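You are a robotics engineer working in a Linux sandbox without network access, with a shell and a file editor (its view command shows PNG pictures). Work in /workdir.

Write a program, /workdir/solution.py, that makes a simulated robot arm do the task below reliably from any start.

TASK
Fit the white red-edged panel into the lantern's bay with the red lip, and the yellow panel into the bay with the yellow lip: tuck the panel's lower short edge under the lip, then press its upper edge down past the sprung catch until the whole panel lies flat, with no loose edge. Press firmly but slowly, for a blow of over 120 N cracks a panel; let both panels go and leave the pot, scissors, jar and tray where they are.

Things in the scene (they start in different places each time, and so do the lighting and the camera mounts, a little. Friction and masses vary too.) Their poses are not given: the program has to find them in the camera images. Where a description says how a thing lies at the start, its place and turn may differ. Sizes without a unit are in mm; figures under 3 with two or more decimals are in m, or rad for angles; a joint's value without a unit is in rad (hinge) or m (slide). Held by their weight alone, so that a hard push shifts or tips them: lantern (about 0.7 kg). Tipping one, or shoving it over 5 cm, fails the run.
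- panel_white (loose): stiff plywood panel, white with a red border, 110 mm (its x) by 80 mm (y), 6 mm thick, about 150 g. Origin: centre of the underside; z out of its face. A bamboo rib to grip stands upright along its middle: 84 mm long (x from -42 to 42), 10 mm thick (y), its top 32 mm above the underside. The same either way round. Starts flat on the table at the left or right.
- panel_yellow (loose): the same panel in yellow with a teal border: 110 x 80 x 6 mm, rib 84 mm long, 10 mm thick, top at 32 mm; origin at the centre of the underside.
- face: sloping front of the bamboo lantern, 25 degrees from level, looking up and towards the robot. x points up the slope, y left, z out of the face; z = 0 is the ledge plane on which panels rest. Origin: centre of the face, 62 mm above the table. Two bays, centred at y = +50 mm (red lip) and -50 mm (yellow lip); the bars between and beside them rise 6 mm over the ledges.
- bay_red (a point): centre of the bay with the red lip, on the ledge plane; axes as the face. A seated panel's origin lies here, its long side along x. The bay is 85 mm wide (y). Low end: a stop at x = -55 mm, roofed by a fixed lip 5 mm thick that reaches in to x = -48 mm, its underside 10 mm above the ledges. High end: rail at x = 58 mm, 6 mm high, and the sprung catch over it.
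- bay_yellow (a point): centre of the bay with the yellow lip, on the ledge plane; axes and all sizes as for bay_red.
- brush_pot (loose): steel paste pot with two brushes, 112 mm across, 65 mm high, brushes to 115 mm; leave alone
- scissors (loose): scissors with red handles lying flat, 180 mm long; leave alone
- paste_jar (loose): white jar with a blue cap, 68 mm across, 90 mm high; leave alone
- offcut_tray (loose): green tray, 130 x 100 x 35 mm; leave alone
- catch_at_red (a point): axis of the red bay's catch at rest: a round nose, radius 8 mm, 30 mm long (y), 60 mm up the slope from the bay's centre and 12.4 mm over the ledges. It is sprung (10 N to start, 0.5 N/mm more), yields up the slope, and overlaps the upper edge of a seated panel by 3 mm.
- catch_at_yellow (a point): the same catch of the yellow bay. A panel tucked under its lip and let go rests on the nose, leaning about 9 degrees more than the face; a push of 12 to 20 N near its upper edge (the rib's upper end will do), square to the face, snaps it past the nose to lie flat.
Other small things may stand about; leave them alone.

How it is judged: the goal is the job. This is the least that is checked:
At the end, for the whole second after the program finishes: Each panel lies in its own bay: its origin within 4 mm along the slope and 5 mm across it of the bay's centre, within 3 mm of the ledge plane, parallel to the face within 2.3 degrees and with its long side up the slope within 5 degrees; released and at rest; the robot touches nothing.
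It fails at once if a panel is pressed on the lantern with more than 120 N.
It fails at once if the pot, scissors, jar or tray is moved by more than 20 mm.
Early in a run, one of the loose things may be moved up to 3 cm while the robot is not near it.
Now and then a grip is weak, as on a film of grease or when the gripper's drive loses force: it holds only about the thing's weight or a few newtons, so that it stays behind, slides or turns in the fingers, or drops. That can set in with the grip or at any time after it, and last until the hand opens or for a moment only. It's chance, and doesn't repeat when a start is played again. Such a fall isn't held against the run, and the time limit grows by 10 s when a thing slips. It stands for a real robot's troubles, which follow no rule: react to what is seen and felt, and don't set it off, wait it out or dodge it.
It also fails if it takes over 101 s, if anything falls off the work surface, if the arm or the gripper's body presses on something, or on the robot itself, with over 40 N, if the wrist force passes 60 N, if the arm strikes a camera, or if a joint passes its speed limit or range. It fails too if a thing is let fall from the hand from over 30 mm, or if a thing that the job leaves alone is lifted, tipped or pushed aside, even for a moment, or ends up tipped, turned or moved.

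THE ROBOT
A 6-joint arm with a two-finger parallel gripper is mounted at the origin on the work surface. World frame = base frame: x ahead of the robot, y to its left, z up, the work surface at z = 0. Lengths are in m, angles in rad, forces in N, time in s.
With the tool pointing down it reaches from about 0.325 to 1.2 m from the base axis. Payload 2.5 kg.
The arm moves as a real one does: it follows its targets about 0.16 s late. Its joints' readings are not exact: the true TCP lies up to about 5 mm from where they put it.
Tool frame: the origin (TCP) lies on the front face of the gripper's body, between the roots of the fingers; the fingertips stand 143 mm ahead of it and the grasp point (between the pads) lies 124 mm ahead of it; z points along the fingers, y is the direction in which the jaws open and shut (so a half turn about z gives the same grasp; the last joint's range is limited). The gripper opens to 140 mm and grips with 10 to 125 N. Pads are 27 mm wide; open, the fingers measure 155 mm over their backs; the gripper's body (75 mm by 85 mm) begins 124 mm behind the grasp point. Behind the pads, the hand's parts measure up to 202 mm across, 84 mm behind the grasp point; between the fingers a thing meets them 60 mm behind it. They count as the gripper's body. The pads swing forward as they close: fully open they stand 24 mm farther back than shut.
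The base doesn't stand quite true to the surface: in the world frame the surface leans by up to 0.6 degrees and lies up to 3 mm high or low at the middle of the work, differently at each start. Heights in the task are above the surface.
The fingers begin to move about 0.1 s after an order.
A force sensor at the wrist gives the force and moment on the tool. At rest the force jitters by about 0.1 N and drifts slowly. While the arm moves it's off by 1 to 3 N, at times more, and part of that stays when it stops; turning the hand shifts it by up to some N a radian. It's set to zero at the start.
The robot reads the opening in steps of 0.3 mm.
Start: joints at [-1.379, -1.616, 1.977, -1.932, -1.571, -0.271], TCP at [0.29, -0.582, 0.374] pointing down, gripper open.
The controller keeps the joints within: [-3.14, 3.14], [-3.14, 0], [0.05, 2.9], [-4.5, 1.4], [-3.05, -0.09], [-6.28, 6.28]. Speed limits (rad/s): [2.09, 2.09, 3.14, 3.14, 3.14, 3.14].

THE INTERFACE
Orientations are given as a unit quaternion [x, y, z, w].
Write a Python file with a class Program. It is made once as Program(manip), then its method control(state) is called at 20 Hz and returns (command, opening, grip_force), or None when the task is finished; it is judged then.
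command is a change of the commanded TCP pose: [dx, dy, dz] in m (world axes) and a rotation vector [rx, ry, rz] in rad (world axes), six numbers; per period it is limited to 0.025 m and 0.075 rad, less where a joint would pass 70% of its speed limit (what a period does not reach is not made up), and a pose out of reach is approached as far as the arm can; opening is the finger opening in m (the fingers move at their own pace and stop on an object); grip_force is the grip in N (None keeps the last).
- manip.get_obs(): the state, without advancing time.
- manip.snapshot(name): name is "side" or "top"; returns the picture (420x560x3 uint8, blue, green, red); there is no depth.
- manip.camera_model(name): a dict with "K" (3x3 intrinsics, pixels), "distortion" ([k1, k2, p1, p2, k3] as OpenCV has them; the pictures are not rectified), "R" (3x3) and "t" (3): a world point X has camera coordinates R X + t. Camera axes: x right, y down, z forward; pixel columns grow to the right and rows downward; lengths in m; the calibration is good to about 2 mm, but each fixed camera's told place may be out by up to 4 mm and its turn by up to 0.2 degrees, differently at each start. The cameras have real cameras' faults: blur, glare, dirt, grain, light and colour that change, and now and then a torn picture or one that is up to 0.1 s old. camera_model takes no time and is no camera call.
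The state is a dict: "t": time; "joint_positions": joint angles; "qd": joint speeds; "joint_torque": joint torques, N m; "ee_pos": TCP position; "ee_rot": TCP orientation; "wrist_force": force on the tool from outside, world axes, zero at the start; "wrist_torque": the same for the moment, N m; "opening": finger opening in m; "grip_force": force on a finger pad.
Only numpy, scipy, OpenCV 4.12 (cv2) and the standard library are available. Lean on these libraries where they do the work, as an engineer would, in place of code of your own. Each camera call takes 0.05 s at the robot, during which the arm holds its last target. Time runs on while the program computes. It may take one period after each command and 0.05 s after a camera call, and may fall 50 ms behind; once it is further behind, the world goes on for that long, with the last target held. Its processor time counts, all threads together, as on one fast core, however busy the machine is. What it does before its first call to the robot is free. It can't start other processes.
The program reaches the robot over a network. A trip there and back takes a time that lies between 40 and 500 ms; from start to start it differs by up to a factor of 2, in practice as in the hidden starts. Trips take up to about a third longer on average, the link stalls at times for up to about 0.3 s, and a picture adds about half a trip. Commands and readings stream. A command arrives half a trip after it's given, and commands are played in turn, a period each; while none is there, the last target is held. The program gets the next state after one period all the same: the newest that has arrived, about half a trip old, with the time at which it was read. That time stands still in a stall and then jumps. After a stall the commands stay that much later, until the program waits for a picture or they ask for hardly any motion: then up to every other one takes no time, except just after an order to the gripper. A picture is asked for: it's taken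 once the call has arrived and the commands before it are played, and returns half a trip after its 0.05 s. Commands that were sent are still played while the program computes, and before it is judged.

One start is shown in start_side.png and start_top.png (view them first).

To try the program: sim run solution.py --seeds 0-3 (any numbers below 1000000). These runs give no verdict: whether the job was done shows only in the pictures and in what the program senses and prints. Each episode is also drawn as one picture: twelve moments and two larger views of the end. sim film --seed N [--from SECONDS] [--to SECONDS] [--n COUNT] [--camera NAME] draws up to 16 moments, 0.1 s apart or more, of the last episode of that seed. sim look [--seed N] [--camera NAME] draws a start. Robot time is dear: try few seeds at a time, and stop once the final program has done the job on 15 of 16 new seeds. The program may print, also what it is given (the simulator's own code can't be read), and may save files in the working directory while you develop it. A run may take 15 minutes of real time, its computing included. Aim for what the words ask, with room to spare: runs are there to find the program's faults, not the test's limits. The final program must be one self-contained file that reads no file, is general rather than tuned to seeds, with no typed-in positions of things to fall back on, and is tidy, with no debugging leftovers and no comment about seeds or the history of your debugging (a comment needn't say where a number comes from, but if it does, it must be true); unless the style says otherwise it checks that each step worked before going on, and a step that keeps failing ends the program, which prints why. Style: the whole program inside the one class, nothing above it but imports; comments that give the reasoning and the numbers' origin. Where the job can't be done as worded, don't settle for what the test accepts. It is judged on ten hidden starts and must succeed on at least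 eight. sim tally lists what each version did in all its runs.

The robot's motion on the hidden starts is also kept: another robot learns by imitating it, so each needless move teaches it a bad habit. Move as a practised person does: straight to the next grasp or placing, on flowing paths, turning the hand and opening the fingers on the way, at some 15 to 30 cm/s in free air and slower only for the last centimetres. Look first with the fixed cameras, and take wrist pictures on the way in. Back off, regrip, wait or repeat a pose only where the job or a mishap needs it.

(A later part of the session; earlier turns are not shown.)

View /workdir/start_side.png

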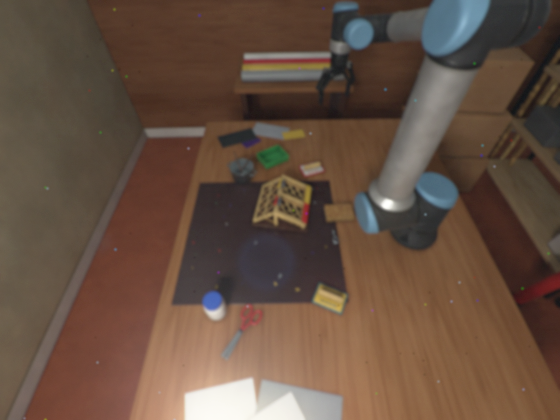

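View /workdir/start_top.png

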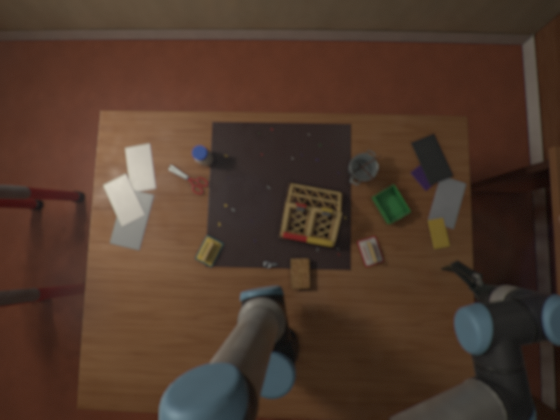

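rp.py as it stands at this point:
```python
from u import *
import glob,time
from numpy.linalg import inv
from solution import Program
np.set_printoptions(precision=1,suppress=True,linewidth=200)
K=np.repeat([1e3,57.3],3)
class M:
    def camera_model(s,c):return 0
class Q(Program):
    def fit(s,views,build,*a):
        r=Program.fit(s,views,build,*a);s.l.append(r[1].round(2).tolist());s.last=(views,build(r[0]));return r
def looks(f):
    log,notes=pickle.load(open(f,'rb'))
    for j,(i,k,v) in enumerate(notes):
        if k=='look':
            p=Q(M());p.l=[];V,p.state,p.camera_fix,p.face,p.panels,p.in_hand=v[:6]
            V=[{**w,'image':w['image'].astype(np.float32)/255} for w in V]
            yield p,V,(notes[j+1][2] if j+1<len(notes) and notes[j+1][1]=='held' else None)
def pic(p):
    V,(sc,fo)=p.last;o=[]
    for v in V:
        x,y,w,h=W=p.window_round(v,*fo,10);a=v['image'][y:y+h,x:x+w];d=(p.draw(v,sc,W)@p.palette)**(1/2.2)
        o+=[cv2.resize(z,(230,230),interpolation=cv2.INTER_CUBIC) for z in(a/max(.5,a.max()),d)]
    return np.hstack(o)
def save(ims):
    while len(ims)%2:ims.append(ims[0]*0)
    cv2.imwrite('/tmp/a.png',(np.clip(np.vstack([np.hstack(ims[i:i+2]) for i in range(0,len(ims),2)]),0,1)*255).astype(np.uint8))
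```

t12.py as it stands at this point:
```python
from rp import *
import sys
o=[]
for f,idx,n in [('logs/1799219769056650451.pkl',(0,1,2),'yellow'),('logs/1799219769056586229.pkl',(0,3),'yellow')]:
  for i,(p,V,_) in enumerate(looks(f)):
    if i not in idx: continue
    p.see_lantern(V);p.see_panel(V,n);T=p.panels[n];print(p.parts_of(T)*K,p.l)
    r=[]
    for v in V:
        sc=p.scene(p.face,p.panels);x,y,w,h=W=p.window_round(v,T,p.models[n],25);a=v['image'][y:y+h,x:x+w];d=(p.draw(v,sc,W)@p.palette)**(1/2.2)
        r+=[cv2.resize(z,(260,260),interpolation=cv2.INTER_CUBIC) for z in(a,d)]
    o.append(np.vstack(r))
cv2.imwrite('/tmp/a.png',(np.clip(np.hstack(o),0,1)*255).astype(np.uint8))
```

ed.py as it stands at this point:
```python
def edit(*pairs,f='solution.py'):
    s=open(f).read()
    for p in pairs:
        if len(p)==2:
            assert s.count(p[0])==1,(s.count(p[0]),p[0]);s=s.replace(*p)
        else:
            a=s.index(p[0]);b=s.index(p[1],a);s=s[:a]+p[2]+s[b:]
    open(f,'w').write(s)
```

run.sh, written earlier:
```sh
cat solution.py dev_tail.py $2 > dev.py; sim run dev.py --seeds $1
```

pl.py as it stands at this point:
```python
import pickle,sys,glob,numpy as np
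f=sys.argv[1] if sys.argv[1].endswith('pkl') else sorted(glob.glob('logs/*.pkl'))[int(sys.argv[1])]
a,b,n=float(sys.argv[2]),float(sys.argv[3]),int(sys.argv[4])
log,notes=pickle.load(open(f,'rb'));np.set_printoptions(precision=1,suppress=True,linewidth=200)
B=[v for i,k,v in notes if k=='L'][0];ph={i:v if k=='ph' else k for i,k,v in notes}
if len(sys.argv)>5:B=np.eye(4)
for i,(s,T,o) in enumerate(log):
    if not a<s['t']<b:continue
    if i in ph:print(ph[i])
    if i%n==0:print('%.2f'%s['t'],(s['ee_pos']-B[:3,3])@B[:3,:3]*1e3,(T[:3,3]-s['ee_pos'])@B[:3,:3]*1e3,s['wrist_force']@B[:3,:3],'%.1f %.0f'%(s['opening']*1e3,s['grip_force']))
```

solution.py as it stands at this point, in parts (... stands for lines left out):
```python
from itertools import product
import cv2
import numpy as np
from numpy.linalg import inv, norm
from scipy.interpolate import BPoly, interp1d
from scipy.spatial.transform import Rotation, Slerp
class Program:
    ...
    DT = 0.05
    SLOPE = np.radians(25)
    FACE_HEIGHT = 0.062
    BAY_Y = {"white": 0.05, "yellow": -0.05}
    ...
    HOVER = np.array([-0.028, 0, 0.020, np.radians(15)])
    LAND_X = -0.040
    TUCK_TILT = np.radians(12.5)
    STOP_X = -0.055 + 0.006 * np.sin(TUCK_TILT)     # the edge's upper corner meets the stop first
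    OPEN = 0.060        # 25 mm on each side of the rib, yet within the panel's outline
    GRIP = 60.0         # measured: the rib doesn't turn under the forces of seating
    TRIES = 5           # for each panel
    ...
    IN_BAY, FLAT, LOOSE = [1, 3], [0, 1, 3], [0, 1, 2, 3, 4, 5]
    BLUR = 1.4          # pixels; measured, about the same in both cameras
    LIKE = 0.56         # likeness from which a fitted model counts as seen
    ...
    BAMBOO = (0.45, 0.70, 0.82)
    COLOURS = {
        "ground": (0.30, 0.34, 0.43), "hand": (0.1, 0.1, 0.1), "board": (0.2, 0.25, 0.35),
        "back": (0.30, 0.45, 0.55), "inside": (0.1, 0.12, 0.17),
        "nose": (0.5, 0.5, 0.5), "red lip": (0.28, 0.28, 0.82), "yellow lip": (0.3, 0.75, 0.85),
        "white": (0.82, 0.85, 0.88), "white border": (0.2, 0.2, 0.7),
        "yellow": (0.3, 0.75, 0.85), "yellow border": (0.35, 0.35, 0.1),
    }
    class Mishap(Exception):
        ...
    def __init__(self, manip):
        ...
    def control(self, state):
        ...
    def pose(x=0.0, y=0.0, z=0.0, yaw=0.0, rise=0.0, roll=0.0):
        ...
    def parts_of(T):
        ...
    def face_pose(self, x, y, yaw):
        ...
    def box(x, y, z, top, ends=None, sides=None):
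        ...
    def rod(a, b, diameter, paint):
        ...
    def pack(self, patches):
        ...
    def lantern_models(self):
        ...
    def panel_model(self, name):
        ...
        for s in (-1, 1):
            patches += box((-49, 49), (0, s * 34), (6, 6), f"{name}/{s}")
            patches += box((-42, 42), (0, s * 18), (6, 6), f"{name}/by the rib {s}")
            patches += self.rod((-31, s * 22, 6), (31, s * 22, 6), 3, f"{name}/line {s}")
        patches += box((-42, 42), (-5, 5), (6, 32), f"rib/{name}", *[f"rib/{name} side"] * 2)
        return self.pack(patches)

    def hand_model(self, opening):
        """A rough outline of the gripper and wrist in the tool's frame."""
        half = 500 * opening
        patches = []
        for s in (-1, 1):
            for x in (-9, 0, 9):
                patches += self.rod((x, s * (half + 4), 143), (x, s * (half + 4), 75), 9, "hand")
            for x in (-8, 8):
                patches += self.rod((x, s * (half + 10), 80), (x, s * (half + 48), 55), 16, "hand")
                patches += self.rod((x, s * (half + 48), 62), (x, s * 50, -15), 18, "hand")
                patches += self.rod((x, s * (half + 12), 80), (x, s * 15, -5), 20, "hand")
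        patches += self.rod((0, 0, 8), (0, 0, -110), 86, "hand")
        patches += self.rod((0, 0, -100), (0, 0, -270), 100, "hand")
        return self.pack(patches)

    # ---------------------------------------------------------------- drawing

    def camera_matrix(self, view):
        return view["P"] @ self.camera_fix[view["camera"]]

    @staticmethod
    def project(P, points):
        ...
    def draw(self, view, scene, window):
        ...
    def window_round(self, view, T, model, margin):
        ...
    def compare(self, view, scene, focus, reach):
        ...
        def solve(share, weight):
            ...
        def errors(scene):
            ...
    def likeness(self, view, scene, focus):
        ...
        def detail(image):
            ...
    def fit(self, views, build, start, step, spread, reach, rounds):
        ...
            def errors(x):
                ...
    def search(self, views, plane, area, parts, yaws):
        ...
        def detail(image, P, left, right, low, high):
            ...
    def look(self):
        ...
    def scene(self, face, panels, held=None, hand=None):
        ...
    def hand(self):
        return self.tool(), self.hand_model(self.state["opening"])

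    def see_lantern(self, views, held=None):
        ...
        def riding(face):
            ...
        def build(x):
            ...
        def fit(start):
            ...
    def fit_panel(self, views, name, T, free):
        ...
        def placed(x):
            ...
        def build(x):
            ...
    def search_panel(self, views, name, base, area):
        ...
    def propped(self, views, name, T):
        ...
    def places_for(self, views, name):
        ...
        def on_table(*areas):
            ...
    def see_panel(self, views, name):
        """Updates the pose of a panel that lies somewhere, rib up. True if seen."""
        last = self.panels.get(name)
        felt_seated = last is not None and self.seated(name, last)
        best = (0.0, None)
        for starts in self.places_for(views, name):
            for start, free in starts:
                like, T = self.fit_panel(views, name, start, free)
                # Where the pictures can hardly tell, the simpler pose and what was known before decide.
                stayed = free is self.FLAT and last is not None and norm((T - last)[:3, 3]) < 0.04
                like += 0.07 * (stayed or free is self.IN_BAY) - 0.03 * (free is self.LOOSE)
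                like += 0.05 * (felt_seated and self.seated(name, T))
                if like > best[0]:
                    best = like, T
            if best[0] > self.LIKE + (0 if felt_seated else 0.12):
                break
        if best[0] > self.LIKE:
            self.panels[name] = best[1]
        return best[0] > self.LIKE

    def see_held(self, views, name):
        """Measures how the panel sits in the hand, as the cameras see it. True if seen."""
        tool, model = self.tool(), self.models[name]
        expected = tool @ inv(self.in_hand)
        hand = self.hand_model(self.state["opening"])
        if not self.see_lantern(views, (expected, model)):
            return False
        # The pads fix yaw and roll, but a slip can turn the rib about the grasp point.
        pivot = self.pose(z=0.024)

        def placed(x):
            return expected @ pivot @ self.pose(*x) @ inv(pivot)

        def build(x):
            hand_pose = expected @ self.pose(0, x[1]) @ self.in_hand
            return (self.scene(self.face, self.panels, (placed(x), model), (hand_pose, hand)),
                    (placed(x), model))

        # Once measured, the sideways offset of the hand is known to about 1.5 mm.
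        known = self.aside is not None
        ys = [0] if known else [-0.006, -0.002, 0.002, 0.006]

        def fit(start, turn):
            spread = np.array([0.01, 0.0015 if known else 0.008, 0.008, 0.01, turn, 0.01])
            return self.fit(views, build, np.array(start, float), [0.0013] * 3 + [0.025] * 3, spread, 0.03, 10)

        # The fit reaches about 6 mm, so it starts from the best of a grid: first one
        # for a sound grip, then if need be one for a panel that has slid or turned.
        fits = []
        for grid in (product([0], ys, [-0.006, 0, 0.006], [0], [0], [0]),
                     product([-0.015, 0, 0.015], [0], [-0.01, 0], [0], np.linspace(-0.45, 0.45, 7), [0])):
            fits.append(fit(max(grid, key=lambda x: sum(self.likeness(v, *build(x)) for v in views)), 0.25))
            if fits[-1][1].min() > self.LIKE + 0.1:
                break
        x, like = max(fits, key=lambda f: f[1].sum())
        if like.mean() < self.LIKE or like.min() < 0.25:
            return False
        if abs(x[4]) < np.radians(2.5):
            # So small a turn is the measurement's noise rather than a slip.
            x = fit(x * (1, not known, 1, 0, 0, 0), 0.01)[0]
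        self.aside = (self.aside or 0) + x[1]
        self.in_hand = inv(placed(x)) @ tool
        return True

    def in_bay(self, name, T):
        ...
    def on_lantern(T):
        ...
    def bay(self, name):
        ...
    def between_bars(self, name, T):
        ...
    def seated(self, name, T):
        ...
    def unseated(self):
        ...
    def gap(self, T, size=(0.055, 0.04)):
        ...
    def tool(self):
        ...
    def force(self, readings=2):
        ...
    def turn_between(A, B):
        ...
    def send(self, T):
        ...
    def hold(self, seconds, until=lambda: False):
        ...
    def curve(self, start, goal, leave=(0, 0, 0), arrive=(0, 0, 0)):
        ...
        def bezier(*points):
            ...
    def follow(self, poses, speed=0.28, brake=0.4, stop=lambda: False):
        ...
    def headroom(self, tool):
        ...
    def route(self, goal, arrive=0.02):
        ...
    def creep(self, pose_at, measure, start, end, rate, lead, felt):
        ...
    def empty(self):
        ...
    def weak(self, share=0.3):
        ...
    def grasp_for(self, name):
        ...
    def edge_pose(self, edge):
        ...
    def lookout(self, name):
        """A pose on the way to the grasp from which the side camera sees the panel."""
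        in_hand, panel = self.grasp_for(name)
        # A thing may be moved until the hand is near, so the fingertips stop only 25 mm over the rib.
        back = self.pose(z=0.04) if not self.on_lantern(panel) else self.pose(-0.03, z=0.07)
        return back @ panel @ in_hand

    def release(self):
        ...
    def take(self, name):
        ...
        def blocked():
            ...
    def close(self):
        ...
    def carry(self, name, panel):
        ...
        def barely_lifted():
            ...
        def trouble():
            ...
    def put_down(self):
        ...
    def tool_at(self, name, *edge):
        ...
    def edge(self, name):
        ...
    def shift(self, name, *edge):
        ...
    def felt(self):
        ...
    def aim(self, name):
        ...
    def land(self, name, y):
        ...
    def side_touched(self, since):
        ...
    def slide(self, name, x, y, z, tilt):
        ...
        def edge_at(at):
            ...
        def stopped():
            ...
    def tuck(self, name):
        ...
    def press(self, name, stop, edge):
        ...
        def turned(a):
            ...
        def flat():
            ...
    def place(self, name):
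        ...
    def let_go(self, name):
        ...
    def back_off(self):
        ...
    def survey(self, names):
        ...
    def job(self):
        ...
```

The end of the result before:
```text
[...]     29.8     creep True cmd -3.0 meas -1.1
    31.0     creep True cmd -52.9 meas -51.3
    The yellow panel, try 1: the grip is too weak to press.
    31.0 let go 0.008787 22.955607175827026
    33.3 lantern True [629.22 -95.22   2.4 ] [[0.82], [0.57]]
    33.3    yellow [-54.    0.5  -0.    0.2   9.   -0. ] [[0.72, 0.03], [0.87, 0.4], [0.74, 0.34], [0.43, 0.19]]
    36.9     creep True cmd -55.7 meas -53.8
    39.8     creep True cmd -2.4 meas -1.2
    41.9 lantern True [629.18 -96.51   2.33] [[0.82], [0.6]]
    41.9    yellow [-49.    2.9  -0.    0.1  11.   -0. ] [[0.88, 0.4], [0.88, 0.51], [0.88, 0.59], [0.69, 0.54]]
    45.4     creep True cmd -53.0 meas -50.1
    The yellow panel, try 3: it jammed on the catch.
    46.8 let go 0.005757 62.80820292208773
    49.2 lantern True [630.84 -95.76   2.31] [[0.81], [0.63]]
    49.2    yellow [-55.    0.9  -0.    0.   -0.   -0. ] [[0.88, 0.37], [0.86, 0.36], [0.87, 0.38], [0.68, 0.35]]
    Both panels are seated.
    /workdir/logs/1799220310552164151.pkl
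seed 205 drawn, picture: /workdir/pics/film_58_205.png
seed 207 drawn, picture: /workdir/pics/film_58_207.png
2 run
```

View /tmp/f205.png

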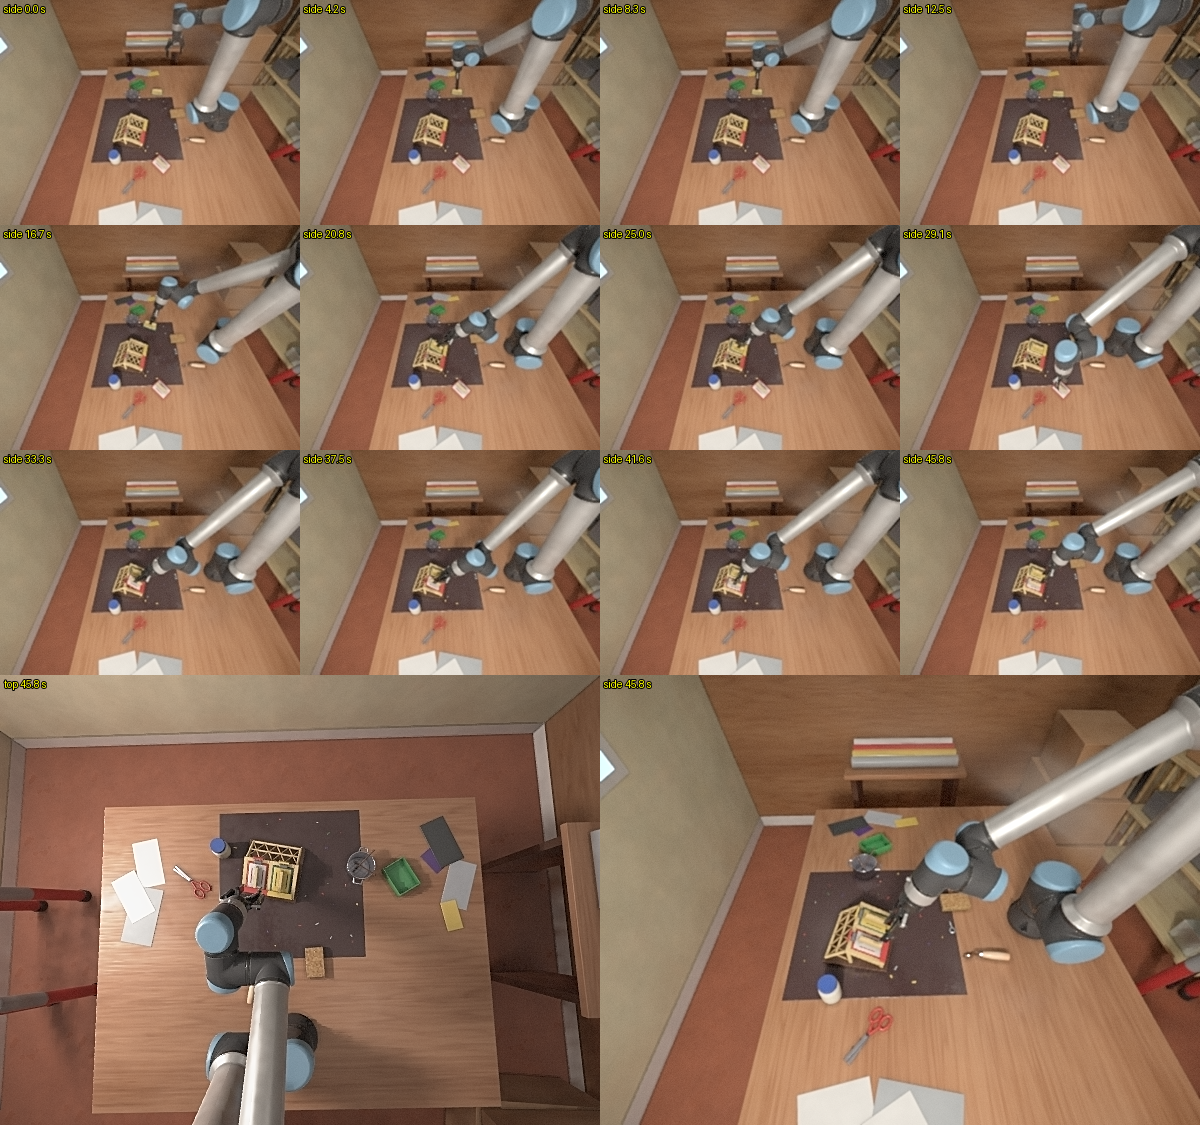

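```bash
cd /workdir && cat > t12.py <<'E'
from rp import *
import sys
o=[]
for f,idx,n in [('logs/1799220310571680806.pkl',(1,2),'yellow'),('logs/1799220310552164151.pkl',(5,6,7),'yellow')]:
  for i,(p,V,_) in enumerate(looks(f)):
    if i not in idx: continue
    if i>3:p.tries[n]=1
    p.see_lantern(V);p.see_panel(V,n);T=p.panels[n];print(p.parts_of(T)*K,p.l)
    if i>5:p.panels[n]=p.bay(n)
    r=[]
    for v in V:
        sc=p.scene(p.face,p.panels);x,y,w,h=W=p.window_round(v,T,p.models[n],12);a=v['image'][y:y+h,x:x+w];d=(p.draw(v,sc,W)@p.palette)**(1/2.2)
        r+=[cv2.resize(z,(300,300),interpolation=cv2.INTER_CUBIC) for z in(a,d)]
    o.append(np.vstack(r))
cv2.imwrite('/tmp/a.png',(np.clip(np.hstack(o),0,1)*255).astype(np.uint8))
E
python3 t12.py; python3 pl.py logs/1799220310552164151.pkl 36.5 40.3 2;  python3 pl.py logs/1799220310552164151.pkl 43.5 47.3 2
```

View /tmp/a.png

```text
[ 445.8 -366.     0.    -7.1   -0.     0. ] [[0.83], [0.83], [0.18, 0.5], [0.18, 0.51], [0.31, 0.12], [0.19, 0.52], [0.04, -0.12]]
[ 445.8 -366.     0.    -7.1   -0.     0. ] [[0.83], [0.79], [0.24, 0.49], [0.24, 0.48], [0.17, 0.22], [0.3, 0.04], [0.0, 0.0], [-0.1, -0.13]]
[ 627.9 -144.6   69.9    2.7   34.    -0.2] [[0.82], [0.57], [0.72, 0.03], [0.87, 0.4], [0.74, 0.34], [0.43, 0.19]]
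[ 631.2 -143.5   73.6    2.5   36.    -0.1] [[0.82], [0.6], [0.88, 0.4], [0.88, 0.51], [0.88, 0.59], [0.69, 0.54]]
[ 632.8 -144.8   62.     2.4   25.    -0. ] [[0.81], [0.63], [0.88, 0.37], [0.86, 0.36], [0.87, 0.38], [0.68, 0.35]]
36.58 [-21.4 -49.3 169.8] [-2.1  0.   0.1] [-4.   1.3  0.3] 6.7 61
36.69 [-21.9 -49.3 169.9] [-2.  0.  0.] [-3.9  1.4  0.4] 6.7 61
36.79 [-22.9 -49.3 169.9] [-2.  0.  0.] [-3.9  1.3  0.4] 6.7 61
creep
36.89 [-23.2 -49.3 169.9] [-0.8  0.   0.6] [-1.6  2.   0.3] 6.7 61
36.99 [-23.3 -49.3 170. ] [1.6 0.  0. ] [-1.7  2.4  0.7] 6.7 61
37.08 [-23.5 -49.3 170. ] [ 4.1  0.  -0.6] [-1.1  2.6  1.2] 6.7 61
37.17 [-24.1 -49.4 170. ] [ 5.9  0.1 -1. ] [-1.3  2.2  1. ] 6.7 61
37.28 [-24.1 -49.3 170.2] [ 6.6 -0.  -1.3] [-2.2  2.3  0.1] 6.7 61
37.39 [-22.5 -49.3 170. ] [ 6.9  0.  -1.7] [-1.7  2.1  0.6] 6.7 61
37.49 [-20.4 -49.3 169.6] [ 6.9  0.  -2. ] [-2.2  1.9  0.1] 6.7 61
37.59 [-18.8 -49.4 169.2] [ 6.8  0.1 -2.1] [-4.5  2.1  4.8] 6.7 61
37.68 [-17.8 -49.4 169.1] [ 6.7  0.1 -2.2] [-4.8  2.3  7.2] 6.7 62
37.77 [-16.3 -49.4 168.8] [ 6.5  0.2 -2.4] [-4.2  3.1 10.6] 6.7 62
37.88 [-14.  -49.6 168.4] [ 6.1  0.3 -2.6] [-3.9  3.  12.5] 6.7 62
37.99 [-12.1 -49.6 167.9] [ 5.9  0.3 -2.7] [-0.9  1.5  6.4] 6.7 62
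38.09 [-10.9 -49.6 167.5] [ 5.9  0.3 -2.8] [0.7 1.1 3.8] 6.7 61
38.19 [ -9.6 -49.6 167. ] [ 5.9  0.3 -2.8] [1.3 1.7 2.5] 6.7 61
38.29 [ -8.2 -49.5 166.3] [ 6.1  0.2 -2.8] [0.6 2.1 2.3] 6.7 61
38.38 [ -6.7 -49.5 165.8] [ 6.1  0.2 -2.8] [0.5 2.2 2.3] 6.7 61
38.46 [ -5.6 -49.5 165.4] [ 5.   0.2 -2.4] [0.6 2.3 3.3] 6.7 61
38.58 [ -3.9 -49.5 164.8] [ 3.3  0.2 -1.8] [0.6 2.4 4.3] 6.7 61
38.67 [ -2.5 -49.5 164.3] [ 2.8  0.2 -1.7] [0.4 2.9 4.9] 6.7 61
38.77 [ -1.  -49.5 163.7] [ 2.7  0.2 -1.7] [1.1 2.6 3.9] 6.7 61
38.87 [ -0.4 -49.5 163.4] [ 2.7  0.2 -1.7] [1.3 2.4 2.8] 6.7 61
38.98 [  0.  -49.4 163.3] [ 2.8  0.2 -1.7] [1.2 2.5 3.1] 6.7 61
39.08 [  0.8 -49.5 162.9] [ 2.8  0.2 -1.7] [1.1 2.4 1.6] 6.7 61
39.17 [  1.6 -49.4 162.4] [ 3.1  0.1 -1.6] [-0.6  1.5 -0.2] 6.7 61
39.29 [  1.9 -49.2 161.6] [ 3.9 -0.1 -1.3] [-4.8  1.3 -3.3] 6.7 61
39.36 [  2.2 -49.1 161.4] [ 4.  -0.1 -1.2] [-4.6  2.  -0.9] 6.7 61
39.48 [  3.3 -49.2 161.1] [ 3.8 -0.1 -1.3] [-3.5  2.2  0. ] 6.7 61
39.58 [  4.4 -49.2 160.8] [ 3.6 -0.  -1.4] [-4.3  2.3  5.3] 6.7 61
39.67 [  5.4 -49.3 160.6] [ 3.3  0.  -1.6] [-3.1  2.9  7.9] 6.7 62
39.77 [  6.3 -49.4 160.5] [0. 0. 0.] [-3.3  2.8 10.1] 6.7 62
release
39.89 [  7.6 -49.5 160.2] [-1.2  0.1  0.2] [-2.6  3.5 14.2] 6.7 62
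39.99 [  8.6 -49.6 160.1] [-2.3  0.2  0.4] [-1.8  3.6 17.2] 6.7 63
40.09 [  9.4 -49.7 160. ] [-3.1  0.4  0.4] [-0.5  4.1 16.2] 6.7 63
40.19 [  7.6 -49.4 160.2] [-1.2  0.1  1.8] [-2.9  2.4  1. ] 23.0 0
40.28 [  6.6 -49.3 160.3] [-0.2 -0.   9.2] [-2.8  2.4  1.2] 45.8 0
close
43.57 [-22.7 -48.1 177.6] [ 1.7  0.1 -9.1] [-4.   2.   1.3] 60.0 0
43.66 [-22.  -48.  173.7] [ 1.   0.  -5.2] [-3.7  2.6  1.7] 60.0 0
43.77 [-21.4 -48.  170.5] [ 0.4  0.  -2. ] [-3.5  2.2  1.3] 60.0 0
43.85 [-21.2 -48.  169.2] [ 0.2 -0.  -0.8] [-3.8  1.9  1.6] 60.0 0
43.97 [-21.  -48.  168.6] [ 0.1 -0.  -0.2] [-3.6  1.8  1.9] 35.5 0
44.06 [-21.  -48.  168.5] [ 0. -0. -0.] [-3.7  2.   2.6] 12.7 2
closed
44.17 [-20.8 -48.2 168.6] [-1.2  0.1  1.6] [-3.6  1.7  5.3] 5.8 60
44.26 [-20.8 -48.2 168.6] [-1.6  0.   2.4] [-3.6  1.6  5.7] 5.8 60
44.35 [-20.8 -48.2 168.6] [-1.6  0.   2.4] [-3.9  1.7  5.7] 5.8 60
44.46 [-20.9 -48.2 168.7] [-1.4  0.   2.3] [-3.1  1.9  1.2] 5.8 60
44.55 [-21.7 -48.  169.4] [-0.7 -0.1  1.6] [-5.5  1.5 -3.3] 5.8 59
44.65 [-22.6 -47.9 170. ] [ 0.3 -0.3  1. ] [-6.8  2.6 -4.1] 5.8 59
44.76 [-23.  -47.8 170.3] [ 0.6 -0.3  0.6] [-6.4  2.7 -4.2] 5.8 59
creep
44.87 [-23.  -47.8 170.4] [-0.8 -0.3  0.5] [-6.8  2.7 -4.4] 5.8 59
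44.97 [-23.  -47.8 170.5] [-2.3 -0.3  0.5] [-7.   2.5 -4.5] 5.8 59
45.06 [-23.  -47.8 170.5] [-3.8 -0.3  0.5] [-6.6  2.9 -4.5] 5.8 59
45.16 [-23.1 -47.8 170.5] [-5.2 -0.3  0.5] [-6.1  2.4 -4.7] 5.8 59
45.27 [-24.  -47.9 170.6] [-4.3 -0.2  0.4] [-5.6  1.8 -4. ] 5.8 59
creep
45.36 [-25.2 -47.9 170.6] [-2.  -0.2  1.5] [-5.1  1.9 -3.6] 5.8 59
45.46 [-26.6 -47.9 170.6] [ 1.7 -0.2  1.1] [-5.4  1.8 -4. ] 5.8 59
45.53 [-27.6 -48.  170.7] [ 4.9 -0.2  0.5] [-4.1  1.9 -2.1] 5.8 60
45.66 [-28.2 -48.  170.9] [ 7.  -0.1 -0. ] [-2.9  2.5 -1. ] 5.8 60
45.77 [-27.8 -48.  171.2] [ 7.5 -0.2 -0.6] [-5.   2.1 -3.1] 5.8 60
45.87 [-26.  -48.  171.3] [ 7.5 -0.1 -1.2] [-4.7  2.4 -0.1] 5.8 60
45.96 [-23.9 -48.1 171.2] [ 7.2 -0.  -1.5] [-5.1  2.4  4.6] 5.8 60
46.07 [-21.8 -48.2 171.1] [ 6.7  0.1 -1.9] [-4.7  2.5  8. ] 5.8 60
46.13 [-20.8 -48.3 171. ] [ 6.6  0.1 -2. ] [-4.5  2.9 10.4] 5.8 61
46.25 [-18.8 -48.4 170.8] [ 6.2  0.2 -2.3] [-3.4  2.9 14.5] 5.8 61
46.37 [-16.4 -48.5 170.6] [ 5.5  0.4 -2.5] [-2.7  3.2 19.4] 5.8 61
46.46 [-14.8 -48.6 170.3] [ 5.4  0.5 -2.8] [-2.   3.1 20.1] 5.8 62
46.57 [-13.3 -48.7 170. ] [ 5.2  0.6 -2.9] [-2.3  2.7 23. ] 5.8 62
46.65 [-12.  -48.8 169.8] [ 5.   0.6 -3.1] [-1.9  3.1 25.2] 5.8 62
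letgo
46.76 [-10.1 -48.9 169.5] [ 3.4  0.6 -2.6] [-0.4  3.2 28.9] 5.8 63
46.85 [ -8.5 -49.  169.2] [-0.8  0.2 -0.3] [ 0.   2.7 30.7] 5.8 63
release
46.96 [ -6.8 -49.  168.8] [-3.3  0.2  0.6] [ 0.4  3.4 32.4] 5.8 64
47.04 [ -5.6 -49.1 168.6] [-4.5  0.2  0.9] [ 1.2  3.7 35.7] 5.8 64
47.17 [ -5.1 -49.2 168.6] [-5.   0.4  0.9] [ 2.9  1.3 16.4] 5.8 62
47.27 [ -7.2 -49.1 169.1] [-2.8  0.2  0.4] [1.5 1.9 4.6] 5.8 61
```

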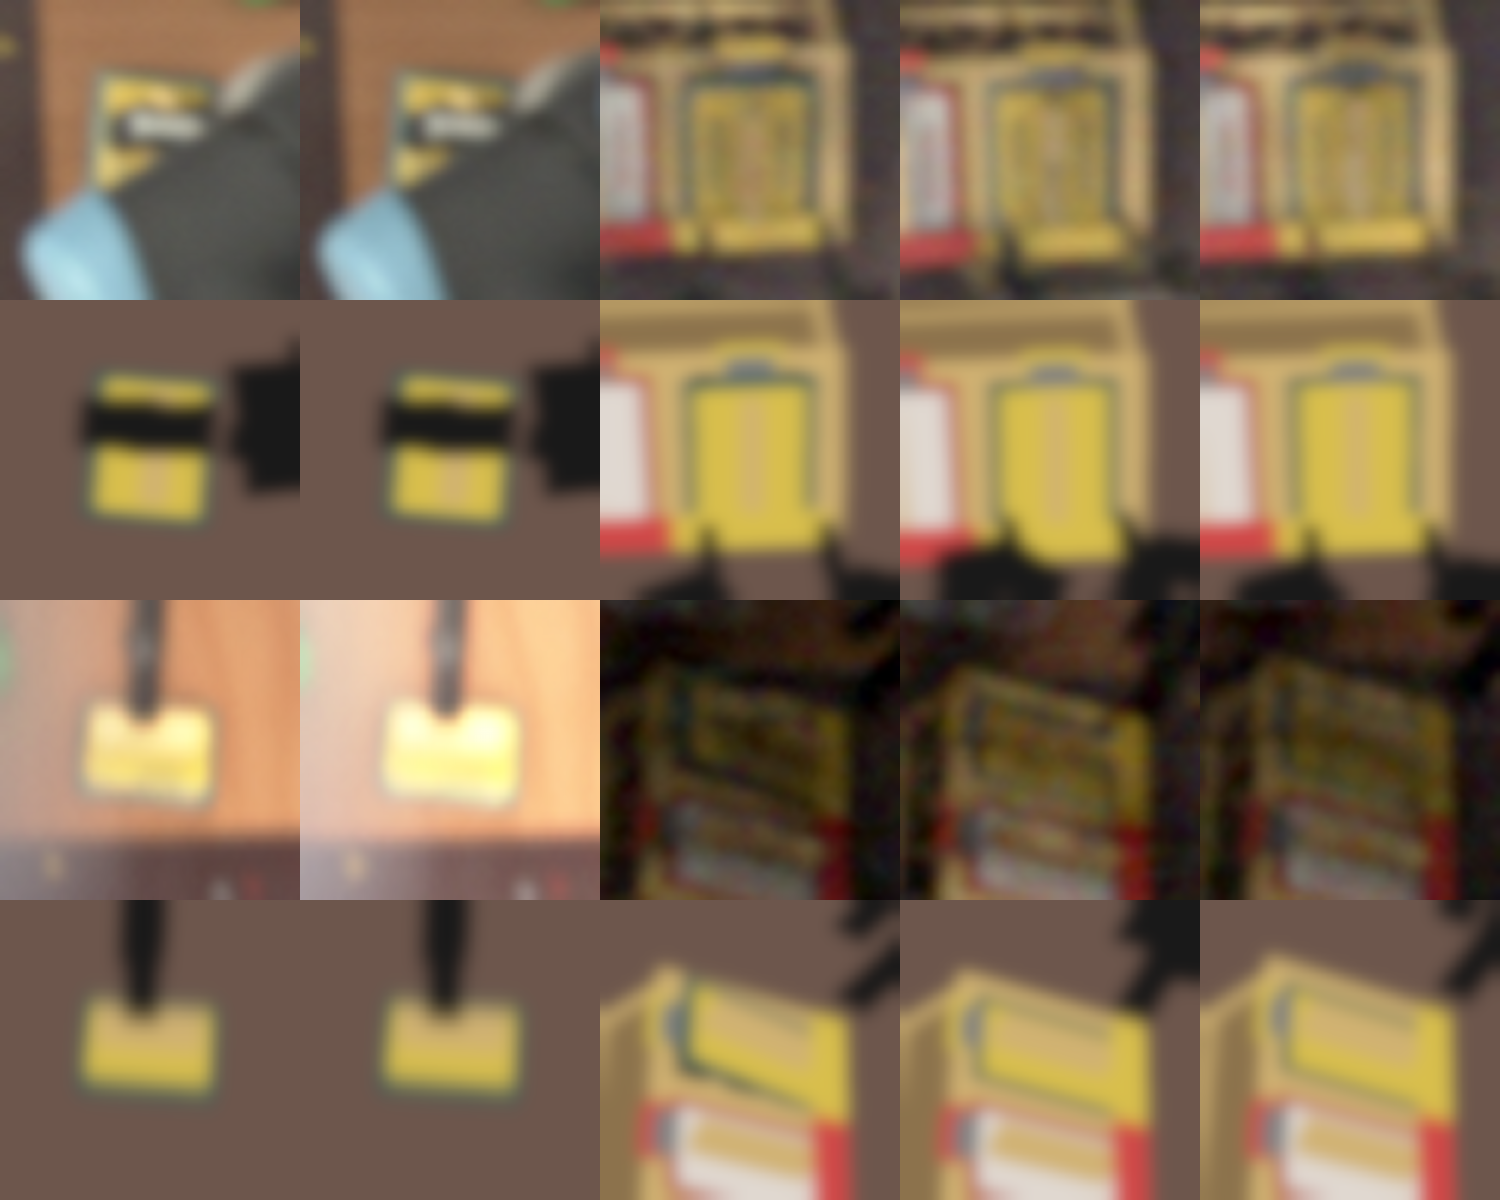

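```bash
cd /workdir && cp solution.py v19.py && python3 - <<'E'
from ed import edit
edit(('''    def hand_model(self, opening):
        """A rough outline of the gripper and wrist in the tool's frame."""
        half = 500 * opening
''','''    def hand_model(self):
        """A rough outline of the gripper and wrist as they now stand, in the tool's frame."""
        half = 500 * self.state["opening"]
'''),
('''        patches += self.rod((0, 0, -100), (0, 0, -270), 100, "hand")
''','''        patches += self.rod((0, 0, -100), (0, 0, -270), 100, "hand")
        # The next two links lie along the fifth and the fourth joint's axes. The fourth is level,
        # square to the arm's plane; the fifth is square to it and to the fingers.
        turn = self.state["joint_positions"][0]
        fourth = np.array([np.sin(turn), -np.cos(turn), 0]) @ self.tool()[:3, :3]
        fifth = np.cross((0, 0, 1), fourth) / norm(fourth[:2])
        bend = np.array([0, 0, -205]) + 120 * fifth
        patches += self.rod((0, 0, -205), bend, 105, "hand")
        patches += self.rod(bend - 70 * fourth, bend + 180 * fourth, 105, "hand")
'''),
('self.tool(), self.hand_model(self.state["opening"])','self.tool(), self.hand_model()'),
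('hand = self.hand_model(self.state["opening"])','hand = self.hand_model()'))
E
cat > t13.py <<'E'
from rp import *
o=[]
for f,idx in [('logs/1799220310571680806.pkl',(1,4,5)),('logs/1799220310552164151.pkl',(1,3,6))]:
  for i,(p,V,_) in enumerate(looks(f)):
    if i not in idx: continue
    r=[]
    for v in V:
        W=(120,100,330,300);x,y,w,h=W;a=v['image'][y:y+h,x:x+w].copy();a/=a.max();m=(p.draw(v,[p.hand()],W)[...,1]>.5).astype(np.uint8)
        a[cv2.morphologyEx(m,cv2.MORPH_GRADIENT,np.ones((2,2)))>0]=(0,1,0);r.append(a)
    o.append(np.vstack(r))
cv2.imwrite('/tmp/a.png',(np.clip(np.hstack(o),0,1)*255).astype(np.uint8))
E
python3 t13.py
```

View /tmp/a.png

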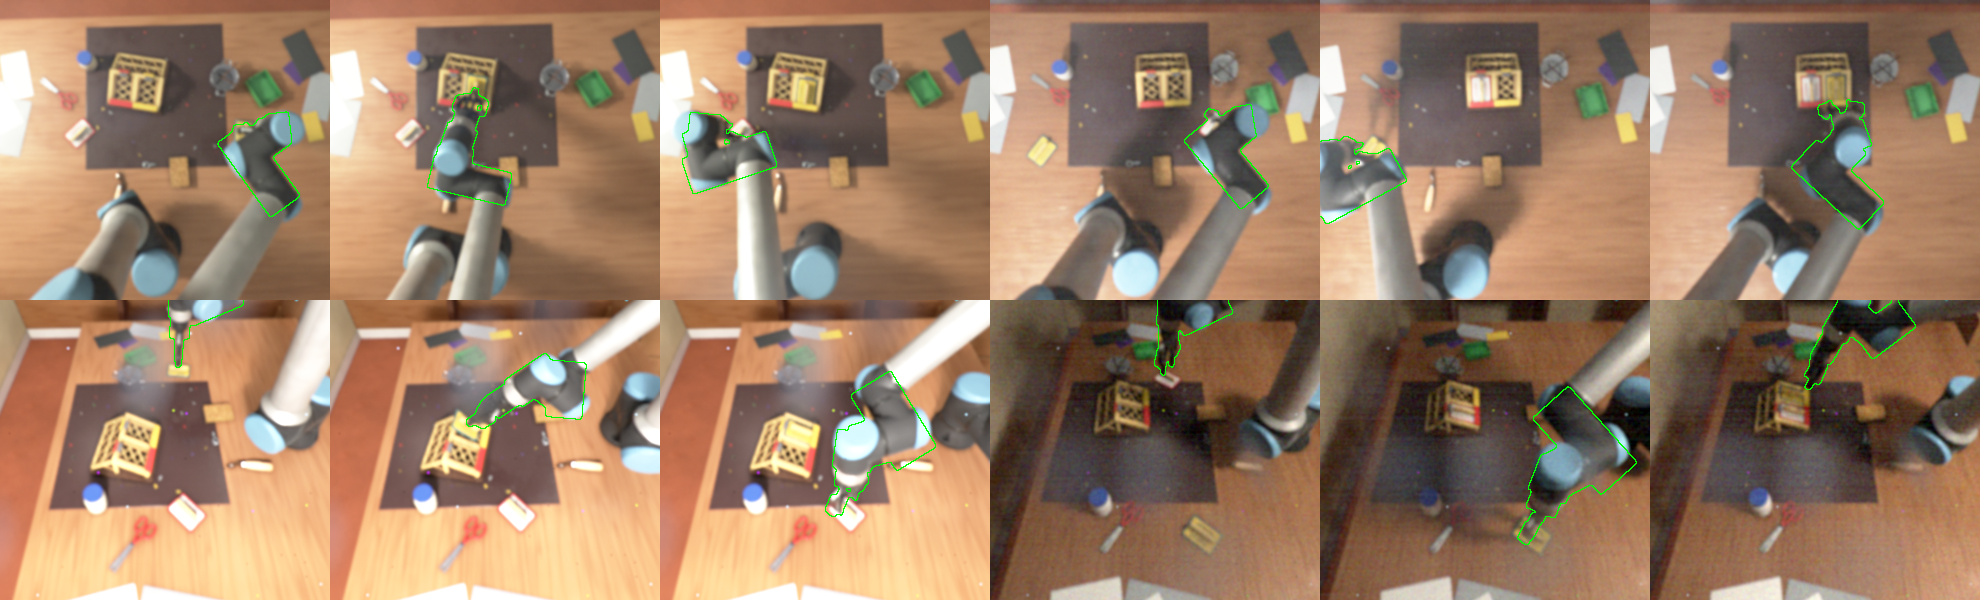

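```bash
cd /workdir && cat > t14.py <<'E'
from rp import *
import sys
from multiprocessing import Pool
from numpy.linalg import norm
def job(f):
    out=[]
    for i,(p,V,h) in enumerate(looks(f)):
        if h or p.face is None: continue
        tip=(p.tool()@p.tips)[:3,3]
        for n,T0 in list(p.panels.items()):
            if T0[2,3]<.02 and norm(tip-T0[:3,3])<.075:
                p.see_lantern(V);p.l=[];ok=p.see_panel(V,n);T=p.panels[n];s=f'{f[-8:]} {i} {n} {ok} {(p.parts_of(T)*K)[[0,1,3]]} {p.l[-2:]} {len(p.l)}\n     '
                for a in np.arange(6)*1.05:
                    p.panels[n]=p.pose(.03*np.cos(a),.03*np.sin(a))@T@p.pose(yaw=.1);p.l=[];ok=p.see_panel(V,n)
                    s+=(' %.1f/%d'%(norm((p.panels[n]-T)[:3,3])*1e3,len(p.l)) if ok else ' MISS')
                out.append(s)
    return '\n'.join(out)
fs=[f for f in sorted(glob.glob('logs/*.pkl')) if f>='logs/1799219646']
print('\n'.join(Pool(4).map(job,fs)))
E
OMP_NUM_THREADS=1 python3 t14.py
cat > t15.py <<'E'
from rp import *
from multiprocessing import Pool
def job(f):
    out=[]
    try:
      for i,(p,V,h) in enumerate(looks(f)):
        if h or p.face is None: continue
        for n,T0 in list(p.panels.items()):
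            if T0[2,3]>.02:
                felt=p.seated(n,T0);p.tries[n]=1
                if not p.see_lantern(V):continue
                L=[p.fit_panel(V,n,T,fr)[0] for T,fr in next(p.places_for(V,n))]
                out.append((round(max(L[1:])-L[0],2),f[-8:],i,n,felt,np.round(L,2).tolist()))
    except Exception as e: out.append((9,f,repr(e)))
    return out
fs=sorted(glob.glob('logs/*.pkl'))[-28:]
r=sorted(sum(Pool(4).map(job,fs),[]),key=lambda x:-x[0]);print(len(r))
for x in r[:32]:print(x)
E
OMP_NUM_THREADS=1 python3 t15.py
```

```text
3541.pkl 1 white True [ 452.2 -313.1  134.9] [[0.0, 0.92], [0.92]] 2
      0.3/3 0.3/3 0.3/3 0.5/3 0.4/3 0.4/2
3541.pkl 3 yellow True [454.8 300.9  -5.8] [[0.82, 0.88]] 1
      0.1/2 0.1/2 0.1/2 0.2/2 0.5/2 0.5/2
4993.pkl 1 white True [ 361.  -362.7  106.2] [[0.0, 0.88], [0.88]] 2
      0.1/3 0.0/3 0.2/3 0.3/3 0.1/3 0.0/2
4993.pkl 3 yellow True [380.7 211.9  21.1] [[0.83, 0.87]] 1
      0.3/2 0.5/2 0.5/2 0.5/2 1.0/2 0.4/2
6229.pkl 1 white True [ 490.3 -255.2   46.1] [[0.0, 0.57], [0.92]] 2
      0.5/3 0.5/3 0.5/3 0.6/3 0.3/2 0.3/3
6229.pkl 3 yellow True [467.5 312.7 118.7] [[0.37, 0.4], [0.8, 0.86]] 2
      0.6/2 0.7/2 0.9/2 0.3/2 0.8/2 0.4/2
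0451.pkl 1 yellow True [ 508.5 -355.8  127.4] [[0.0, 0.72], [0.74]] 2
      0.4/3 1.0/3 0.3/3 0.2/3 0.5/3 0.8/3
0451.pkl 4 white True [391.9 227.1  22.2] [[0.85, -0.04], [0.91]] 2
      7.0/2 7.1/2 7.0/2 6.8/2 7.0/2 6.9/2
4151.pkl 1 white True [ 475.3 -312.5  144. ] [[0.0, 0.79], [0.79]] 2
      0.4/3 0.6/3 0.8/2 0.2/3 0.4/3 0.3/3
4151.pkl 3 yellow True [376.5 405.9 143.7] [[0.73, 0.74]] 1
      0.4/2 0.3/2 0.3/2 0.3/2 0.1/2 0.2/2
0806.pkl 1 yellow True [ 445.7 -361.8   -5.8] [[0.0, 0.49], [0.04, -0.12]] 6
      MISS MISS MISS 10.7/3 10.9/3 1.7/5
0806.pkl 2 yellow False [ 445.8 -366.    -7.1] [[0.0, 0.0], [-0.1, -0.13]] 6
      MISS MISS MISS 16.0/7 10.1/6 MISS
0806.pkl 5 white True [465.1 327.2 132.9] [[0.87, 0.76]] 1
      0.5/2 0.7/2 0.5/2 0.2/2 0.8/2 0.3/2
123
(np.float64(0.32), '3475.pkl', 5, 'yellow', np.False_, [0.57, 0.9, 0.83, 0.51])
(np.float64(0.32), '4689.pkl', 7, 'yellow', np.False_, [0.59, 0.88, 0.91, 0.68])
(np.float64(0.26), '4151.pkl', 5, 'yellow', np.False_, [0.38, 0.64, 0.57, 0.32])
(np.float64(0.24), '7955.pkl', 9, 'white', np.False_, [0.31, 0.55, 0.46, 0.24])
(np.float64(0.23), '1930.pkl', 6, 'yellow', np.False_, [0.68, 0.91, 0.83, 0.56])
(np.float64(0.2), '1930.pkl', 6, 'white', np.False_, [0.68, 0.87, 0.81, 0.54])
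(np.float64(0.2), '1930.pkl', 7, 'white', np.False_, [0.64, 0.85, 0.77, 0.56])
(np.float64(0.19), '1930.pkl', 4, 'white', np.True_, [0.68, 0.87, 0.79, 0.52])
(np.float64(0.18), '7955.pkl', 6, 'white', np.False_, [0.46, 0.57, 0.64, 0.47])
(np.float64(0.15), '7955.pkl', 10, 'white', np.False_, [0.52, 0.67, 0.59, 0.21])
(np.float64(0.11), '7955.pkl', 8, 'white', np.False_, [0.52, 0.64, 0.53, 0.23])
(np.float64(0.08), '4151.pkl', 6, 'yellow', np.True_, [0.65, 0.69, 0.73, 0.61])
(np.float64(0.02), '8766.pkl', 3, 'yellow', np.True_, [0.88, 0.84, 0.89, 0.76])
(np.float64(0.01), '3482.pkl', 3, 'yellow', np.False_, [0.02, 0.03, 0.03, -0.11])
(np.float64(-0.0), '7955.pkl', 14, 'white', np.False_, [0.59, 0.59, 0.59, 0.47])
(np.float64(-0.0), '4151.pkl', 7, 'yellow', np.False_, [0.62, 0.61, 0.62, 0.51])
(np.float64(-0.01), '6449.pkl', 5, 'yellow', np.True_, [0.84, 0.83, 0.83, 0.62])
(np.float64(-0.02), '7955.pkl', 11, 'white', np.True_, [0.59, 0.55, 0.57, 0.47])
(np.float64(-0.03), '3475.pkl', 8, 'yellow', np.False_, [0.82, 0.77, 0.79, 0.62])
(np.float64(-0.03), '4689.pkl', 3, 'white', np.True_, [0.81, 0.76, 0.77, 0.71])
(np.float64(-0.03), '2247.pkl', 3, 'yellow', np.True_, [0.69, 0.62, 0.66, 0.5])
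(np.float64(-0.03), '4993.pkl', 5, 'yellow', np.True_, [0.83, 0.8, 0.79, 0.58])
(np.float64(-0.04), '8278.pkl', 5, 'yellow', np.True_, [0.84, 0.77, 0.79, 0.64])
(np.float64(-0.04), '7955.pkl', 4, 'yellow', np.True_, [0.71, 0.64, 0.67, 0.51])
(np.float64(-0.04), '7961.pkl', 3, 'yellow', np.True_, [0.9, 0.83, 0.86, 0.76])
(np.float64(-0.04), '4151.pkl', 5, 'white', np.True_, [0.81, 0.77, 0.69, 0.58])
(np.float64(-0.05), '6530.pkl', 5, 'yellow', np.True_, [0.78, 0.73, 0.71, 0.62])
(np.float64(-0.05), '7955.pkl', 14, 'yellow', np.True_, [0.63, 0.58, 0.58, 0.42])
(np.float64(-0.06), '8967.pkl', 10, 'yellow', np.False_, [0.83, 0.77, 0.77, 0.6])
(np.float64(-0.06), '7955.pkl', 6, 'yellow', np.True_, [0.61, 0.51, 0.55, 0.39])
(np.float64(-0.06), '7955.pkl', 9, 'yellow', np.True_, [0.63, 0.55, 0.57, 0.41])
(np.float64(-0.06), '4689.pkl', 4, 'white', np.True_, [0.86, 0.8, 0.79, 0.72])
```

```bash
cd /workdir && cat > t16.py <<'E'
from rp import *
from numpy.linalg import norm
offs=[(0,0),(0,-.03),(0,-.05),(-.03,0),(-.05,0),(-.03,-.03),(.03,-.03),(-.04,-.04)]
print(offs)
for f in [f for f in sorted(glob.glob('logs/*.pkl')) if f>='logs/1799219646']:
    for i,(p,V,h) in enumerate(looks(f)):
        if h or p.face is None: continue
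        tip=(p.tool()@p.tips)[:3,3]
        for n,T in list(p.panels.items()):
            if T[2,3]<.02 and norm(tip-T[:3,3])<.075:
                s0=p.state;r=[]
                for o in offs:
                    p.state={**s0,'ee_pos':s0['ee_pos']+np.r_[o,0]};q=[]
                    for v in V:
                        W=p.window_round(v,T,p.models[n],5);a=1-p.draw(v,[(T,p.models[n])],W)[...,0];m=p.draw(v,[p.hand()],W)[...,1]
                        q.append(int(100*(a*(m<.2)).sum()/a.sum()))
                    r.append('%3d/%-3d'%tuple(q))
                print((p.parts_of(T)*K)[[0,1,3]],*r)
E
python3 t16.py
```

```text
[(0, 0), (0, -0.03), (0, -0.05), (-0.03, 0), (-0.05, 0), (-0.03, -0.03), (0.03, -0.03), (-0.04, -0.04)]
[ 451.6 -312.4  134.8]   0/91   13/98   38/99   15/94   39/98   42/99    0/99   64/99 
[455.6 300.9  -6.7]  22/63   19/83   11/95   53/68   70/85   46/86    2/84   45/93 
[ 360.3 -365.2  106.3]   8/97   30/99   49/99   34/95   57/97   70/99    0/99   89/99 
[380.3 210.9  22.2]  52/69   35/85   17/95   53/90   60/98   44/96   36/81   52/99 
[ 480.4 -285.2   54.1]   1/90   11/97   29/99   27/96   55/98   46/99    0/96   67/99 
[430.1 292.7 126.1]  51/71   28/93   13/98   71/65   82/73   46/87    7/99   43/94 
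[ 516.5 -346.6  136.5]   0/92    7/98   36/99    6/93   27/98   37/99    9/99   60/99 
[414.4 237.6  31.1]  54/70   41/87   20/95   50/90   56/97   40/97   31/81   41/99 
[ 476.5 -311.5  143.6]   0/88   17/98   44/99   23/92   45/97   44/99    0/99   67/99 
[375.8 407.  142.4]  47/56   39/76   29/89   81/67   93/75   66/83   13/88   66/91 
[ 445.8 -366.    -7.1]   7/89   18/99   38/99   40/91   63/94   55/99    2/98   72/99 
[ 445.8 -366.    -7.1]   7/89   18/99   38/99   41/91   63/94   55/99    2/98   72/99 
[464.8 328.  132.2]  44/65   29/87   14/97   71/60   85/71   49/83    6/98   48/91
```

```bash
cd /workdir && python3 - <<'E'
from ed import edit
edit(('''        """A pose on the way to the grasp from which the side camera sees the panel."""
        in_hand, panel = self.grasp_for(name)
        # A thing may be moved until the hand is near, so the fingertips stop only 25 mm over the rib.
        back = self.pose(z=0.04) if not self.on_lantern(panel) else self.pose(-0.03, z=0.07)
''','''        """A pose on the way to the grasp at which the wrist hides no more than half of the panel."""
        in_hand, panel = self.grasp_for(name)
        # A thing may be moved until the hand is near, so the fingertips stop only 20 mm above the rib.
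        back = self.pose(-0.03, -0.03, 0.035) if not self.on_lantern(panel) else self.pose(-0.03, z=0.07)
'''.replace("at which the wrist hides no more than half of the panel","from which both cameras still see some of the panel")),
("like += 0.05 * (felt_seated","like += 0.1 * (felt_seated"))
E
sh run.sh 102,205,207 | grep -v "lantern True"
```

```text
seed 102: ran (33.57 s, 3.92 s of it while the program computed)
  peaks (forces smoothed over 0.04 s; joint_speed as a share of its limit): {'wrist_N': 14.9, 'joint_speed': 0.33}
  printed:
    0.8    white [ 360.3 -365.1    0.   106.2   -0.     0. ] [[0.92, 0.88]]
    0.8    yellow [380.1 211.3   0.   22.1  -0.    0. ] [[0.87, 0.74]]
    4.6    white [ 360.4 -365.     0.   106.3   -0.     0. ] [[0.9, 0.89]]
    9.3 held white True [ 0.7 -2.9 -5.9 -0.   0.   0. ] [[0.91, 0.88], [0.91, 0.88]]
    11.6     creep True cmd -4.5 meas -2.6
    13.4     creep True cmd -56.4 meas -54.5
    16.0     creep True cmd -1.7 meas -0.6
    18.6    white [-55.   -1.9   0.    0.5  -0.   -0. ] [[0.92, 0.71], [0.89, 0.59], [0.87, 0.44], [0.72, 0.17]]
    18.6    yellow [379.2 210.2   0.   22.1  -0.    0. ] [[0.79, 0.64]]
    23.5 held yellow True [ 1.2  0.  -1.6 -0.3  0.1 -0.1] [[0.88, 0.85], [0.87, 0.84]]
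    25.7     creep True cmd -4.0 meas -2.2
    27.3     creep True cmd -56.7 meas -54.9
    29.9     creep True cmd -2.0 meas -0.8
    31.8    yellow [-55.    0.8   0.   -0.5  -0.   -0. ] [[0.9, 0.73], [0.89, 0.68], [0.9, 0.66], [0.68, 0.47]]
    Both panels are seated.
    /workdir/logs/1799220849764936029.pkl
seed 205: ran (37.16 s, 4.31 s of it while the program computed)
  peaks (forces smoothed over 0.04 s; joint_speed as a share of its limit): {'wrist_N': 15.3, 'joint_speed': 0.42}
  printed:
    0.6    white [464.8 328.    0.  132.2  -0.    0. ] [[0.85, 0.69]]
    0.6    yellow [ 445.8 -366.     0.    -7.1   -0.     0. ] [[0.77, 0.74]]
    4.4    yellow [ 445.5 -366.7    0.    -7.    -0.     0. ] [[0.79, 0.77]]
    10.0 held yellow True [ 0.2 -0.2 -4.1 -0.   0.   0. ] [[0.88, 0.85], [0.88, 0.85]]
    13.0     creep True cmd -5.4 meas -3.4
    14.8     creep True cmd -57.1 meas -55.1
    18.0     creep True cmd -1.8 meas -0.6
    20.8    yellow [-55.    0.5   0.   -0.2  -0.   -0. ] [[0.86, 0.84], [0.83, 0.58], [0.87, 0.54], [0.73, 0.39]]
    20.8    white [465.4 327.7   0.  132.9  -0.    0. ] [[0.88, 0.77]]
    25.6 held white True [-2.6  0.7 -3.4 -0.1 -0.   0.1] [[0.89, 0.8], [0.89, 0.8]]
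    28.5     creep True cmd -5.3 meas -3.4
    30.2     creep True cmd -56.5 meas -54.6
    33.1     creep True cmd -1.5 meas -0.4
    35.2    white [-55.    0.    0.    0.4  -0.   -0. ] [[0.91, 0.4], [0.87, 0.28], [0.86, 0.19], [0.79, -0.02]]
    Both panels are seated.
    /workdir/logs/1799220850178045596.pkl
seed 207: ran (39.53 s, 4.3 s of it while the program computed)
  peaks (forces smoothed over 0.04 s; joint_speed as a share of its limit): {'wrist_N': 14.1, 'joint_speed': 0.37}
  printed:
    0.7    white [ 476.5 -311.5    0.   143.6   -0.     0. ] [[0.94, 0.78]]
    0.7    yellow [375.8 407.    0.  142.4  -0.    0. ] [[0.8, 0.72]]
    4.8    white [ 475.7 -311.3    0.   143.6   -0.     0. ] [[0.91, 0.79]]
    9.7 held white True [1.4 0.  4.5 0.1 0.1 0.1] [[0.91, 0.75], [0.91, 0.75]]
    11.6     creep True cmd 0.3 meas 2.3
    13.0     creep True cmd -54.5 meas -52.5
    15.9     creep True cmd -1.2 meas 0.1
    19.4    white [-55.   -0.2  -0.    1.5  -0.    0. ] [[0.94, 0.85], [0.86, 0.57], [0.87, 0.49], [0.76, 0.43]]
    19.4    yellow [376.7 405.6   0.  142.7  -0.    0. ] [[0.66, 0.71]]
    28.0 held yellow True [-1.3  0.4  5.   0.1 -0.1 -0. ] [[0.89, 0.61], [0.89, 0.61], [0.9, 0.61]]
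    30.7     creep True cmd -0.3 meas 1.8
    32.4     creep True cmd -55.5 meas -53.8
    35.5     creep True cmd -0.4 meas 0.7
    37.7    yellow [-55.    0.3  -0.    0.4  -0.    0. ] [[0.86, 0.37], [0.85, 0.45], [0.86, 0.48], [0.66, 0.43]]
    Both panels are seated.
    /workdir/logs/1799220851328211847.pkl
seed 102 drawn, picture: /workdir/pics/film_61_102.png
seed 205 drawn, picture: /workdir/pics/film_61_205.png
seed 207 drawn, picture: /workdir/pics/film_61_207.png
3 run
```

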